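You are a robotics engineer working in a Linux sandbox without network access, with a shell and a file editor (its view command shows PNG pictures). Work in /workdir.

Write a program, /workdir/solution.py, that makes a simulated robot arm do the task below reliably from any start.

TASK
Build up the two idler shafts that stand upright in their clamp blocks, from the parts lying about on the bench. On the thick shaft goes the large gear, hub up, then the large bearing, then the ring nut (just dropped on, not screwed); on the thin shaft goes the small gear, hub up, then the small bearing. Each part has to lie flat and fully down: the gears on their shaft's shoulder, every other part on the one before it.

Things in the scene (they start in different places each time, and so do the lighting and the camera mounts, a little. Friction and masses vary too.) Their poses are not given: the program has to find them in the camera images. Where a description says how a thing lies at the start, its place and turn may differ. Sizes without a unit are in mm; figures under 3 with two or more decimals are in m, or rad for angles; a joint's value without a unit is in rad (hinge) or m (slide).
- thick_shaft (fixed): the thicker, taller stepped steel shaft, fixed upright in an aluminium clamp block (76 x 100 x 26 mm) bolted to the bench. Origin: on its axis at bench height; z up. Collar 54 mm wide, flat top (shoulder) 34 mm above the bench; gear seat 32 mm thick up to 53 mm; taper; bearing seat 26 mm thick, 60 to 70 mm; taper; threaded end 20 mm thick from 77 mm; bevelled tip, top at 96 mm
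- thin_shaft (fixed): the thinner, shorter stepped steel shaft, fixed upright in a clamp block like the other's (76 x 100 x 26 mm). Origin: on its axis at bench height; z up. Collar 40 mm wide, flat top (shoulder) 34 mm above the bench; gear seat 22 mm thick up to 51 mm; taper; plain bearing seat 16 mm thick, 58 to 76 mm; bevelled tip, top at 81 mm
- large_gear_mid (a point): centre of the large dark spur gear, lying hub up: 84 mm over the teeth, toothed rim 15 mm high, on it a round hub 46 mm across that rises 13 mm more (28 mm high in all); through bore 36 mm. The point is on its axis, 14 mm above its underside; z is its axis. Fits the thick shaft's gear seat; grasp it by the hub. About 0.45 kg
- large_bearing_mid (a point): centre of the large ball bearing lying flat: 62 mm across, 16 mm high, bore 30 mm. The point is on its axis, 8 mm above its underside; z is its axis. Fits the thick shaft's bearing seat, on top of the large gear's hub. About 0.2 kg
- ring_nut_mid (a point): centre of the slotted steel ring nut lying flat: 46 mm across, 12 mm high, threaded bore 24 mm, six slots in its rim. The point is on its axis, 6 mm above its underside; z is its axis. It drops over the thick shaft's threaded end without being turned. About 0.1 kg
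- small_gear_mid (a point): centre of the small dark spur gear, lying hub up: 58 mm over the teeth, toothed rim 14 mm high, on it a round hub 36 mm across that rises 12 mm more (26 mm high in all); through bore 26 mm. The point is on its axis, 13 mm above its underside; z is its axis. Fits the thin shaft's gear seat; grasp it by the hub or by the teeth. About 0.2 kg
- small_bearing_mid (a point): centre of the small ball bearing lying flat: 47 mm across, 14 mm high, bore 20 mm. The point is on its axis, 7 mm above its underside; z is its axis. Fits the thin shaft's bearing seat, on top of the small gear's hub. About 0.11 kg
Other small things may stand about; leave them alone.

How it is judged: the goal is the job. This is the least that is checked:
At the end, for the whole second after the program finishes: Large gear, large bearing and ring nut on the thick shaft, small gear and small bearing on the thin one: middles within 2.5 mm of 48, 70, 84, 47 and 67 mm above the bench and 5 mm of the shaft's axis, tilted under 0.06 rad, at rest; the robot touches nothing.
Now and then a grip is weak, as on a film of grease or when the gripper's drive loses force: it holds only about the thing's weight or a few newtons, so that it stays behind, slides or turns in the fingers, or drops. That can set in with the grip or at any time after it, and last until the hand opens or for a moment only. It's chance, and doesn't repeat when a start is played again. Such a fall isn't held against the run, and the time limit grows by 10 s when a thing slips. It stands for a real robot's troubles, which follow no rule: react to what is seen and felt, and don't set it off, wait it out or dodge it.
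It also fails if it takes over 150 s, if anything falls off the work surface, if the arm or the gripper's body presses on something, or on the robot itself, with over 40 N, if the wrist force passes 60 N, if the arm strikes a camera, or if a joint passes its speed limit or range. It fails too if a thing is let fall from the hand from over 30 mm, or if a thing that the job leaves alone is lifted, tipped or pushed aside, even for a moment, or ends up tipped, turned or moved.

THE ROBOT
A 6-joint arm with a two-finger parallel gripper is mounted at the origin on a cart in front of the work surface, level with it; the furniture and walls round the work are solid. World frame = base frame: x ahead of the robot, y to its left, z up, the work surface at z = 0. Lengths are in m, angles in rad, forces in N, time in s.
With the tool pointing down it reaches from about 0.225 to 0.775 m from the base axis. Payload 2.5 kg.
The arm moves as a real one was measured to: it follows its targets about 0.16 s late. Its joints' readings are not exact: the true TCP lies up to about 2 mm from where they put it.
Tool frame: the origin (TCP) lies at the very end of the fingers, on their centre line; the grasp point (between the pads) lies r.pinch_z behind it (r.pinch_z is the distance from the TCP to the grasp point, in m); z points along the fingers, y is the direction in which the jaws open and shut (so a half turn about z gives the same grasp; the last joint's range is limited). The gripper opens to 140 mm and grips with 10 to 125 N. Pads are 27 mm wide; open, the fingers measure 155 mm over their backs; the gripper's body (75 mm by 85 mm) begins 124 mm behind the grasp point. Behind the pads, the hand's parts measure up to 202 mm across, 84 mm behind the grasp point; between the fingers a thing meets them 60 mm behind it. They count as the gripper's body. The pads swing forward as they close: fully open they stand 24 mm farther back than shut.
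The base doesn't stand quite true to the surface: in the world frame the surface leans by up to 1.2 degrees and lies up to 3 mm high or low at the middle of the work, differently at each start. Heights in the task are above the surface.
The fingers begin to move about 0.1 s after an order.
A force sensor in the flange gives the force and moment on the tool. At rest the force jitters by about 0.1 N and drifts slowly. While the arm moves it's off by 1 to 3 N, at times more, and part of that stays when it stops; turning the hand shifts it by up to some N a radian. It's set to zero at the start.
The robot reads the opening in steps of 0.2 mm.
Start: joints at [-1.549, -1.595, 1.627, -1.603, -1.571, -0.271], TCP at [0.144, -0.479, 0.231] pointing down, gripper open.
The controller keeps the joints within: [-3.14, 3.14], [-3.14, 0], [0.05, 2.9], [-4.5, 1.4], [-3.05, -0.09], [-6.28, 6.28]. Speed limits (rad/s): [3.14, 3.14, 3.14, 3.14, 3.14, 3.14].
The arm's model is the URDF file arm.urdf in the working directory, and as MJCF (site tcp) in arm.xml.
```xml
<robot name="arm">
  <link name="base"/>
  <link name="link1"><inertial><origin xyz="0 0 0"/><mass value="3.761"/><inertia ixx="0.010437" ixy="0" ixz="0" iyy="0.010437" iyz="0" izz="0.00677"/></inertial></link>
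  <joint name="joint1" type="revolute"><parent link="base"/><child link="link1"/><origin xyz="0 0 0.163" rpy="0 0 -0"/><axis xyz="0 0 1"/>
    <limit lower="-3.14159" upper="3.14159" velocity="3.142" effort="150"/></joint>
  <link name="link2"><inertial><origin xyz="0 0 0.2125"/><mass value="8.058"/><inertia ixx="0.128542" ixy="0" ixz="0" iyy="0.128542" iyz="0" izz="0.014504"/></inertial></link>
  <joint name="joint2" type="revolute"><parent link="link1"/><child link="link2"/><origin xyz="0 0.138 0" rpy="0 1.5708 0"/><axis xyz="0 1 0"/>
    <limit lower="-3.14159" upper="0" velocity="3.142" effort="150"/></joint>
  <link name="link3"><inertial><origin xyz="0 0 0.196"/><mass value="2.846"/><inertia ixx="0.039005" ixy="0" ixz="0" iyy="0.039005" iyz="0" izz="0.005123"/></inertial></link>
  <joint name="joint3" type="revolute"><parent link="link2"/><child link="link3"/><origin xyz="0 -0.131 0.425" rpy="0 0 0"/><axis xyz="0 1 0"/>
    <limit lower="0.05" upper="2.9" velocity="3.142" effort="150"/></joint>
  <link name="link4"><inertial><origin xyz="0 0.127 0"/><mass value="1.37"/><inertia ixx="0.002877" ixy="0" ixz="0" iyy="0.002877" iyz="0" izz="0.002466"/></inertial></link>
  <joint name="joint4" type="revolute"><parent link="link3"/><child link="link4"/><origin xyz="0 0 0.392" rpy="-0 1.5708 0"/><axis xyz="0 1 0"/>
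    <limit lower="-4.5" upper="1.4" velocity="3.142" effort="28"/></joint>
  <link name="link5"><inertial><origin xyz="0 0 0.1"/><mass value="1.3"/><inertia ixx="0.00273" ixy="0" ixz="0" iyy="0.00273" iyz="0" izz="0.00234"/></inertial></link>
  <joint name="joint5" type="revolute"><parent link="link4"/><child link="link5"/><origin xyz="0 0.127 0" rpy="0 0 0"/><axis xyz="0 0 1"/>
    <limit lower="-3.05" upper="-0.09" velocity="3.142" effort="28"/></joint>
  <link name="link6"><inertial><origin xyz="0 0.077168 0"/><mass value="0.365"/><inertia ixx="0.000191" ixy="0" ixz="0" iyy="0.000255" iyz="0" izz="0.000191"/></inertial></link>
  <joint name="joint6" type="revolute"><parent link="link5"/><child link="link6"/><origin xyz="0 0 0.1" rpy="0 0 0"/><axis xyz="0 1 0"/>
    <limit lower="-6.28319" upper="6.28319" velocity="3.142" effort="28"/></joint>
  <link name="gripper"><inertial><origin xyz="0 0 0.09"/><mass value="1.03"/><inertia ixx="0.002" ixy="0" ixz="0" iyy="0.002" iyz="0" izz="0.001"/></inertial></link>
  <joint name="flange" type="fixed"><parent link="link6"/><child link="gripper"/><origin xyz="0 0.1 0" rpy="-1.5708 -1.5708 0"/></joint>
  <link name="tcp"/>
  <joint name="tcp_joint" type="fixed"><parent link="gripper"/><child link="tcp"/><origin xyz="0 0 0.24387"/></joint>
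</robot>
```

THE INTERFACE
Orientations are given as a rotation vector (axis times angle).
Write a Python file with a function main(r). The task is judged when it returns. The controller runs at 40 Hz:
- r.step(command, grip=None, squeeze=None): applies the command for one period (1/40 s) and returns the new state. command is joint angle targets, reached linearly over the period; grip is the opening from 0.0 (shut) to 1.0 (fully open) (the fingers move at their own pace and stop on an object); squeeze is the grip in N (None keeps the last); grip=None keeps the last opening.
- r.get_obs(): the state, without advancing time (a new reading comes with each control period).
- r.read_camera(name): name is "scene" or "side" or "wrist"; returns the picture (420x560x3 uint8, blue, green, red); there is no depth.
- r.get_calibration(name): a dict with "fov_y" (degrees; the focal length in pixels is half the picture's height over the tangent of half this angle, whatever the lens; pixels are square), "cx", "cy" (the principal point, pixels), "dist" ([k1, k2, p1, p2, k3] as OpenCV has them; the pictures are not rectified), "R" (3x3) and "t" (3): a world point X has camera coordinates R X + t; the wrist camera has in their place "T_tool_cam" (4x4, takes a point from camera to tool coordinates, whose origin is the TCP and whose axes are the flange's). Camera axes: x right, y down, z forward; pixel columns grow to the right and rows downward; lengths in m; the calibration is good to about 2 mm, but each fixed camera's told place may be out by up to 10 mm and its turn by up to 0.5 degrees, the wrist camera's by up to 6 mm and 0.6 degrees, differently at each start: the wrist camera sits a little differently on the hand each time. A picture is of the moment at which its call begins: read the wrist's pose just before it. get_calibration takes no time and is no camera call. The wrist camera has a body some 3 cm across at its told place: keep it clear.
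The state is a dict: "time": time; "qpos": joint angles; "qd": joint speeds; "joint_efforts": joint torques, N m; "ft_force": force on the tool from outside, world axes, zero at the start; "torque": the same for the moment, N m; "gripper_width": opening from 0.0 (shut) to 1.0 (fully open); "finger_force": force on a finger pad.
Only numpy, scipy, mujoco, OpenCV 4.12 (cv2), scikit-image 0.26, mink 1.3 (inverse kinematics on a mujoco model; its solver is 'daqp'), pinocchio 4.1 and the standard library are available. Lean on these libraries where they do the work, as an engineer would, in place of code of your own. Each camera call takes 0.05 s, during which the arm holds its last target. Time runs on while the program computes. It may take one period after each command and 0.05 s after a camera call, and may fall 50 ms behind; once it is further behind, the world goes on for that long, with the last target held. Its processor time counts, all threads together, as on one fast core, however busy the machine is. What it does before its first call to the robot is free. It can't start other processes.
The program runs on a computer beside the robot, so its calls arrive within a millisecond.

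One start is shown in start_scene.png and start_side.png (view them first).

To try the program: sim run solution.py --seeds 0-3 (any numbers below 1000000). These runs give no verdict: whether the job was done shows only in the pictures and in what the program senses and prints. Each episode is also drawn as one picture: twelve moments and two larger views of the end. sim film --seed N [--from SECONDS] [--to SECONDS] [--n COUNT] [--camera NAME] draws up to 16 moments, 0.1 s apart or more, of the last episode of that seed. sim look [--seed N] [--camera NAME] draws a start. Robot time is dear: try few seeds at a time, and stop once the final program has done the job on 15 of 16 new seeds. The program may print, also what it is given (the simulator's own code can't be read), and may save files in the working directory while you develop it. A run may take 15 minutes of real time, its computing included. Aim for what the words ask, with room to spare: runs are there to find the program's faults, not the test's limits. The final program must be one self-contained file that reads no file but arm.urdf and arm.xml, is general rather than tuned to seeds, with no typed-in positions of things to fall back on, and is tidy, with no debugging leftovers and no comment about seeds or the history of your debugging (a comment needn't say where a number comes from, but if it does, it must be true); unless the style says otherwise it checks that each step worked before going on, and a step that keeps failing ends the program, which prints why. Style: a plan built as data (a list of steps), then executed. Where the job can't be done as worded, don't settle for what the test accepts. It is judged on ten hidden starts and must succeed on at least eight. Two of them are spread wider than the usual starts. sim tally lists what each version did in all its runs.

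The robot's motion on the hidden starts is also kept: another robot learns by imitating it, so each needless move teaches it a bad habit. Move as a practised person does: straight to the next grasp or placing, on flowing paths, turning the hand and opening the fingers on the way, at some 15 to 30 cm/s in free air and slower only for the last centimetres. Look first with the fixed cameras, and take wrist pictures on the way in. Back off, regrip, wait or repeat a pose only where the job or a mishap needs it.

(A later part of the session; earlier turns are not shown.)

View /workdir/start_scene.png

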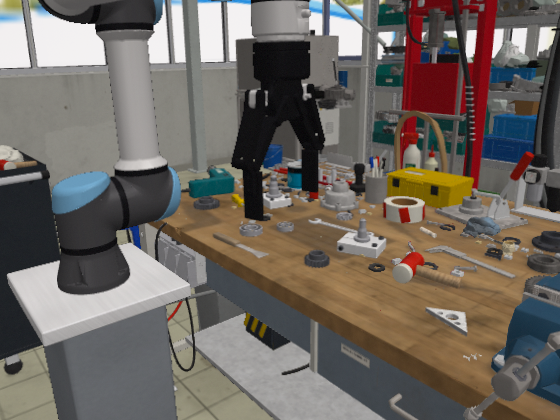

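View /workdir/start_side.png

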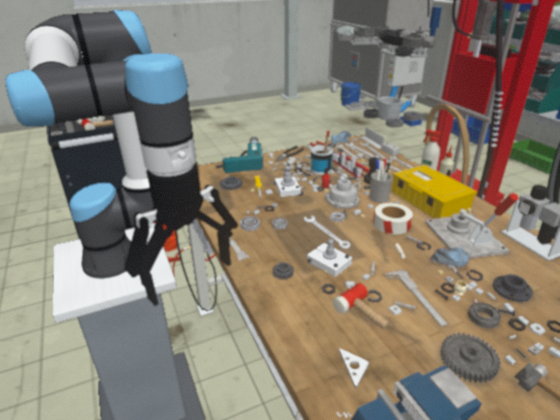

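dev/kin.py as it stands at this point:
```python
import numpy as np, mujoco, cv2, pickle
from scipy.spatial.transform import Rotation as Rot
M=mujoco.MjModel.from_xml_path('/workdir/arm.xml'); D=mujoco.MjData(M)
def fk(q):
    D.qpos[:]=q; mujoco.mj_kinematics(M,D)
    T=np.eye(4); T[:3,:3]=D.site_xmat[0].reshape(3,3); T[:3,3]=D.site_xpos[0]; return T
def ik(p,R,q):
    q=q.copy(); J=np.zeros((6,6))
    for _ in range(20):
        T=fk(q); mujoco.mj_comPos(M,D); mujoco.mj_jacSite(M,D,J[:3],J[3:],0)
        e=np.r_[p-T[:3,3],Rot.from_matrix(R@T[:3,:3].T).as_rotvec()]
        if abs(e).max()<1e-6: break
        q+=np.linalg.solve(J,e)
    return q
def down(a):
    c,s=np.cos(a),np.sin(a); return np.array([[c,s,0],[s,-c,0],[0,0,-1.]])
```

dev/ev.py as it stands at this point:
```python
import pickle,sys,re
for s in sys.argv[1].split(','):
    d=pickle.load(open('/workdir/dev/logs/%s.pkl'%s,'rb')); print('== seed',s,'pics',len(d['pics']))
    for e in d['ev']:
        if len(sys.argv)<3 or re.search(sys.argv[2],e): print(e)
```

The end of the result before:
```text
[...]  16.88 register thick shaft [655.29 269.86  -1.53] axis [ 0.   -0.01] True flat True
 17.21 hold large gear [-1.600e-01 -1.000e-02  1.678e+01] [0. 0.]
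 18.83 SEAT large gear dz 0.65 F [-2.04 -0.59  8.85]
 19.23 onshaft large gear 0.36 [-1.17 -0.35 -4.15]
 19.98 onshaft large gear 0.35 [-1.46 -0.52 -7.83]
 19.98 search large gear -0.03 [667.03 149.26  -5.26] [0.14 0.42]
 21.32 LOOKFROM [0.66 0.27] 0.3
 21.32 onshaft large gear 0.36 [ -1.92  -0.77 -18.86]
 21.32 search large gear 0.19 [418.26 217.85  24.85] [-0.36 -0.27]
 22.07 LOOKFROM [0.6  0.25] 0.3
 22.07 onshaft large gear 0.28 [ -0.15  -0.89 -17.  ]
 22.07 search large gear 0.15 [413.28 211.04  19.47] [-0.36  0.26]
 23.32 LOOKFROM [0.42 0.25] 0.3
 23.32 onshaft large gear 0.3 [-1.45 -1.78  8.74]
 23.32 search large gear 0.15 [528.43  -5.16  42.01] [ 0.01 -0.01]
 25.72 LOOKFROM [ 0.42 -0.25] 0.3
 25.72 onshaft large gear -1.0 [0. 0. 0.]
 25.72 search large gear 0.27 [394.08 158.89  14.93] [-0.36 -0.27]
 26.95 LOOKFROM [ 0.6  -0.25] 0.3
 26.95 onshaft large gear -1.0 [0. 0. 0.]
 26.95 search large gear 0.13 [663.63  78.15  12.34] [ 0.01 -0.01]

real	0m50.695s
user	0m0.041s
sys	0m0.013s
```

```bash
cd /workdir; cat > dev/pics.py <<'E'
import pickle,sys,cv2,numpy as np
d=pickle.load(open('/workdir/dev/logs/%s.pkl'%sys.argv[1],'rb')); t0,t1=float(sys.argv[2]),float(sys.argv[3]); crop=len(sys.argv)>4
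im=[]
for n,o,i,_ in d['pics']:
    if t0<=o['time']<=t1 and n=='wrist':
        i=cv2.resize(i[130:330,170:390],None,fx=2,fy=2,interpolation=cv2.INTER_CUBIC) if crop else i.copy()
        cv2.putText(i,'%.2f'%o['time'],(5,20),0,.7,(0,255,255),2); im.append(i)
n=4 if crop else 3
im=im[:16 if crop else 12]; im+=[im[0]*0]*(-len(im)%n)
cv2.imwrite('/workdir/dev/m.png',np.vstack([np.hstack(im[k:k+n]) for k in range(0,len(im),n)]))
E
python3 dev/pics.py 0 4 20 c; python3 - <<'E'
import sys; sys.path.insert(0,'dev')
from kin import *
np.set_printoptions(precision=1,suppress=True,linewidth=200)
d=pickle.load(open('dev/logs/0.pkl','rb')); pp=None
for q,g,o,dt in d['steps']:
    p=fk(o['qpos'])[:3,3]*1e3
    if pp is not None and o['time']<7: print('%.3f'%o['time'],p,'v %.0f'%(np.linalg.norm(p-pp)/(o['time']-tp)),'w %.1f'%(o['gripper_width']*140),o['ft_force'],'cpu %.0f'%(dt*1e3)) if round(o['time']*40)%2 or dt>.02 else 0
    pp,tp=p,o['time']
E
```

View /workdir/dev/m.png

```text
0.667 [ 144.3 -478.7  231.2] v 0 w 140.0 [-0.2  0.2  0.1] cpu 2
0.767 [ 144.5 -478.5  231.2] v 5 w 130.0 [-0.5 -0.4 -0.2] cpu 4
0.817 [ 144.9 -477.7  231.2] v 23 w 117.7 [-1.  -0.9 -0.2] cpu 6
0.867 [ 146.  -475.7  231. ] v 55 w 105.1 [-0.9 -1.5 -0.9] cpu 5
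0.917 [ 148.1 -472.2  231.1] v 92 w 92.6 [-1.1 -1.5 -1. ] cpu 6
0.967 [ 151.3 -466.8  231.1] v 138 w 80.1 [-2. -2. -1.] cpu 7
1.017 [ 155.7 -459.5  231.1] v 181 w 67.7 [-0.7 -1.2 -0.5] cpu 7
1.067 [ 161.1 -450.5  231.1] v 220 w 55.2 [-1.5  0.2 -0.2] cpu 0
1.117 [ 167.3 -440.2  231.2] v 246 w 48.2 [-2.2  0.2 -0.2] cpu 7
1.167 [ 173.9 -429.1  231.3] v 262 w 48.0 [-1.2 -0.3 -0.9] cpu 1
1.217 [ 180.8 -417.5  231.4] v 271 w 48.0 [-0.6  0.2 -1. ] cpu 0
1.267 [ 187.8 -405.8  231.4] v 275 w 48.0 [-2.3  0.1 -0.4] cpu 0
1.367 [ 202.5 -381.   231.4] v 291 w 48.0 [-1.4  3.9 -0.9] cpu 16
1.417 [ 209.  -369.9  231.5] v 256 w 48.0 [-3.6 -0.7 -1.2] cpu 13
1.467 [ 216.  -358.1  231.4] v 278 w 48.0 [-2.9 -0.2 -0.3] cpu 9
1.517 [ 223.1 -346.   231.4] v 282 w 48.0 [-2.8  0.7 -0.2] cpu 7
1.567 [ 230.3 -333.8  231.4] v 282 w 48.0 [-4.1 -0.2 -0.2] cpu 6
1.617 [ 237.4 -321.7  231.4] v 281 w 48.0 [-3.8  0.2  0.6] cpu 11
1.667 [ 244.6 -309.6  231.4] v 281 w 48.0 [-3.3 -0.8  0. ] cpu 5
1.717 [ 251.7 -297.5  231.3] v 280 w 48.0 [-3.3  1.  -0.4] cpu 6
1.767 [ 258.8 -285.5  231.3] v 280 w 48.0 [-4.6  0.8 -1. ] cpu 7
1.817 [ 265.9 -273.4  231.3] v 280 w 48.0 [-4.6 -0.3 -1. ] cpu 0
1.917 [ 280.6 -248.5  231.3] v 293 w 48.0 [-2.6  1.1  0.3] cpu 24
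1.967 [ 287.1 -237.3  231.3] v 257 w 48.0 [-4.6 -2.3 -0.4] cpu 13
2.017 [ 294.1 -225.5  231.3] v 277 w 48.0 [-5.5 -1.2  0.2] cpu 8
2.067 [ 301.3 -213.4  231.1] v 281 w 48.0 [-5.5 -1.9 -0.5] cpu 5
2.117 [ 308.5 -201.3  230.3] v 283 w 48.0 [-6.8 -1.5  1.3] cpu 5
2.167 [ 315.8 -189.3  228.6] v 283 w 48.0 [-6.8 -1.3  0.3] cpu 7
2.217 [ 323.1 -177.4  225.4] v 289 w 48.0 [-7.6 -2.5  1. ] cpu 6
2.267 [ 330.5 -165.5  220.5] v 300 w 48.0 [-6.9 -1.2  1.9] cpu 6
2.317 [ 338.  -153.6  213.8] v 315 w 48.0 [-7.2 -0.6  2.3] cpu 7
2.367 [ 345.5 -141.8  205.4] v 331 w 48.0 [-7.7 -1.9  0.2] cpu 0
2.417 [ 353.1 -129.9  195.8] v 343 w 48.0 [-6.7 -1.9  0.3] cpu 0
2.467 [ 360.6 -118.   185.6] v 349 w 48.0 [-7.1 -1.8  0.4] cpu 1
2.567 [375.8 -93.9 163.8] v 333 w 48.0 [-7.9 -3.2  0.3] cpu 5
2.617 [383.1 -82.7 153.6] v 343 w 48.0 [-8.  -3.2  0.2] cpu 4
2.667 [390.6 -70.9 142.9] v 354 w 48.0 [-7.9 -2.8 -0.3] cpu 8
2.717 [398.  -59.1 132.3] v 349 w 48.0 [-7.5 -1.1 -1.2] cpu 12
2.767 [405.1 -47.7 121.7] v 339 w 48.0 [-6.7 -1.1 -1.1] cpu 5
2.817 [411.5 -37.2 111. ] v 321 w 48.0 [-7.3 -2.5  0.3] cpu 6
2.867 [416.9 -28.1 100.1] v 298 w 48.0 [-7.7 -3.6  0.6] cpu 8
2.917 [421.2 -20.7  89.1] v 272 w 48.0 [-6.7 -2.4 -0. ] cpu 8
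2.967 [424.2 -15.2  78. ] v 250 w 48.0 [-7.4 -2.3  0.9] cpu 4
3.067 [426.7  -9.3  56.6] v 195 w 48.0 [-8.5 -3.1 -0.5] cpu 6
3.117 [427.3  -8.   48.1] v 166 w 48.0 [-7.8 -3.8 -0.6] cpu 5
3.167 [427.5  -7.3  40.7] v 142 w 48.0 [-8.7 -3.7 -1.3] cpu 7
3.217 [427.5  -6.7  34.7] v 113 w 48.0 [-8.5 -4.4  0.2] cpu 3
3.267 [427.4  -6.4  30.1] v 86 w 48.0 [-8.2 -3.8  0.3] cpu 7
3.317 [427.4  -6.1  26.6] v 66 w 48.0 [-8.2 -4.6 -0.2] cpu 6
3.367 [427.4  -6.   23.9] v 52 w 48.0 [-8.8 -4.8  0.1] cpu 5
3.417 [427.3  -5.9  21.7] v 42 w 48.0 [-8.8 -3.9  0.1] cpu 9
3.467 [427.3  -5.9  20. ] v 33 w 48.0 [-9.  -3.3  0.1] cpu 0
3.517 [427.2  -5.9  18.7] v 24 w 48.0 [-8.7 -3.6 -0.3] cpu 0
3.567 [427.2  -5.9  17.9] v 14 w 48.0 [-8.6 -4.1  0.1] cpu 1
3.617 [427.2  -5.9  17.4] v 8 w 48.0 [-8.7 -3.9 -0.2] cpu 1
3.667 [427.2  -5.9  17.1] v 4 w 48.0 [-8.4 -4.  -0.2] cpu 0
3.717 [427.2  -5.9  17. ] v 2 w 38.0 [-8.6 -3.7 -0.2] cpu 0
3.767 [427.5  -5.9  17.2] v 9 w 34.4 [-10.3  -3.2   6.4] cpu 0
3.817 [427.5  -5.9  17.2] v 0 w 34.4 [-10.1  -3.1   7.3] cpu 0
3.867 [427.5  -5.9  17.2] v 0 w 34.4 [-10.4  -3.4   6.9] cpu 1
3.917 [427.5  -5.9  17.3] v 2 w 34.4 [-8.9 -3.5  3.2] cpu 1
3.967 [427.2  -5.9  17.5] v 9 w 34.2 [-8.7 -3.9 -3.2] cpu 0
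4.017 [426.9  -5.8  18.4] v 26 w 34.2 [-9.  -3.1 -3.1] cpu 2
4.067 [426.8  -5.7  20.8] v 54 w 34.2 [-8.5 -3.8 -2.7] cpu 1
4.117 [426.8  -5.7  24.7] v 88 w 34.2 [-7.9 -4.7 -3.9] cpu 0
4.167 [426.9  -5.8  30.5] v 124 w 34.2 [-9.1 -4.5 -4.1] cpu 0
4.217 [427.4  -6.2  38. ] v 158 w 34.2 [-8.3 -4.1 -2.9] cpu 1
4.267 [428.6  -7.3  46.9] v 188 w 34.2 [-9.1 -3.7 -3.2] cpu 1
4.317 [431.   -9.5  56.7] v 214 w 34.2 [-9.6 -2.5 -3.1] cpu 0
4.367 [434.8 -13.1  67. ] v 237 w 34.2 [-10.5  -2.4  -3.2] cpu 1
4.417 [440.3 -18.3  77.2] v 257 w 34.2 [-10.4  -2.1  -2.1] cpu 1
4.467 [447.2 -24.9  86.8] v 276 w 34.2 [-9.6 -1.9 -2.8] cpu 0
4.517 [455.4 -32.8  95.2] v 284 w 34.2 [-9.2 -2.9 -2.2] cpu 1
4.567 [464.3 -41.5 102.1] v 284 w 34.2 [-8.3 -3.1 -1.9] cpu 0
4.667 [484.  -60.9 110.5] v 291 w 34.2 [-6.7 -6.3 -2.2] cpu 48
4.717 [493.  -69.8 112.4] v 252 w 34.2 [-9.9 -3.3 -1.8] cpu 8
4.742 [497.7 -74.4 113. ] v 265 w 34.2 [-9.  -4.  -1.8] cpu 23
4.767 [502.6 -79.2 113.4] v 276 w 34.2 [-10.2  -4.7  -1.8] cpu 5
4.817 [512.6 -89.  114.1] v 281 w 34.2 [-8.5 -4.  -2.7] cpu 7
4.867 [522.6 -98.5 114.3] v 275 w 34.2 [-8.3 -4.6 -1.9] cpu 11
4.917 [ 532.3 -107.4  114.5] v 258 w 34.2 [-7.4 -4.1 -1.8] cpu 5
4.967 [ 541.1 -115.3  114.5] v 228 w 34.2 [-7.5 -4.7 -1.6] cpu 0
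5.067 [ 554.6 -126.7  114.2] v 138 w 34.2 [-7.5 -5.3 -3.2] cpu 6
5.117 [ 558.6 -129.9  114.1] v 92 w 34.2 [-8.5 -4.5 -2.6] cpu 19
5.167 [ 561.2 -132.   114. ] v 58 w 34.2 [-8.8 -5.5 -2.4] cpu 9
5.217 [ 562.8 -133.1  113.8] v 34 w 34.2 [-8.1 -4.5 -1.5] cpu 8
5.267 [ 563.7 -133.7  113.2] v 23 w 34.2 [-8.1 -4.3 -1.8] cpu 6
5.317 [ 564.3 -134.   112.1] v 26 w 34.2 [-8.4 -3.8 -2.4] cpu 0
5.367 [ 564.6 -134.1  110.5] v 37 w 34.2 [-8.4 -3.7 -1.3] cpu 1
5.417 [ 564.7 -134.2  108.2] v 50 w 34.2 [-8.8 -3.7 -2.3] cpu 0
5.467 [ 564.8 -134.2  105.4] v 58 w 34.2 [-8.8 -3.7 -1.5] cpu 0
5.517 [ 564.8 -134.3  102.2] v 66 w 34.2 [-9.  -4.6 -1.1] cpu 0
5.567 [ 564.8 -134.3   98.7] v 70 w 34.2 [-8.8 -4.4 -1.5] cpu 1
5.617 [ 564.8 -134.3   95.1] v 72 w 34.2 [-9.  -3.6 -1.5] cpu 0
5.667 [ 564.8 -134.3   91.4] v 74 w 34.2 [-7.6 -3.9 -1.1] cpu 0
5.717 [ 564.8 -134.3   87.7] v 75 w 34.2 [-7.9 -4.3 -1.8] cpu 1
5.767 [ 564.8 -134.3   84. ] v 75 w 34.2 [-8.3 -4.  -2. ] cpu 0
5.817 [ 564.8 -134.3   80.3] v 75 w 34.2 [-8.3 -3.9 -1.7] cpu 0
5.867 [ 564.8 -134.3   76.5] v 75 w 34.2 [-8.1 -4.3 -1.5] cpu 0
5.917 [ 564.8 -134.3   72.8] v 75 w 34.2 [-7.9 -4.4 -1.6] cpu 0
5.967 [ 564.8 -134.3   69. ] v 74 w 34.2 [-7.9 -4.1 -1. ] cpu 0
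6.017 [ 564.8 -134.3   65.4] v 73 w 34.2 [-8.7 -3.4 -1.9] cpu 0
6.067 [ 564.8 -134.2   61.9] v 68 w 34.2 [-8.3 -3.4 -1.8] cpu 0
6.117 [ 564.7 -134.2   58.8] v 60 w 34.2 [-8.6 -3.7 -2.4] cpu 0
6.167 [ 564.7 -134.2   56.3] v 49 w 34.2 [-8.8 -3.9 -1.7] cpu 1
6.217 [ 564.8 -134.2   54.3] v 37 w 34.2 [-8.3 -4.8 -1.9] cpu 0
6.267 [ 564.7 -134.2   52.6] v 31 w 34.2 [-8.8 -4.3 -2.4] cpu 0
6.317 [ 564.7 -134.2   51.3] v 24 w 34.2 [-8.7 -4.  -1.9] cpu 1
6.367 [ 564.7 -134.2   50.3] v 18 w 34.2 [-8.5 -4.  -1.9] cpu 0
6.417 [ 564.8 -134.2   49.6] v 13 w 34.2 [-11.2  -3.    8.1] cpu 1
6.467 [ 565.1 -134.4   49.5] v 8 w 34.2 [-11.4  -2.9  12.7] cpu 1
6.517 [ 565.2 -134.4   49.6] v 2 w 34.2 [-9.6 -3.6  6.7] cpu 0
6.567 [ 564.9 -134.3   49.4] v 9 w 44.2 [-8.8 -4.2 -0.1] cpu 1
6.617 [ 564.8 -134.3   49.4] v 2 w 47.8 [-8.6 -3.4  0.4] cpu 0
6.667 [ 564.8 -134.3   49.5] v 4 w 48.0 [-8.4 -3.9  0.1] cpu 1
6.717 [ 564.7 -134.2   50. ] v 11 w 48.0 [-8.6 -4.  -0.1] cpu 1
6.817 [ 564.6 -134.2   53.9] v 47 w 48.0 [-8.3 -4.  -0.7] cpu 8
6.867 [ 564.6 -134.2   57.5] v 77 w 48.0 [-8.7 -3.5 -1.2] cpu 0
6.917 [ 564.6 -134.2   62.8] v 113 w 48.0 [-9.4 -3.9 -0.3] cpu 0
6.967 [ 564.8 -134.3   68.6] v 115 w 48.0 [-8.7 -4.1  0.1] cpu 0
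```

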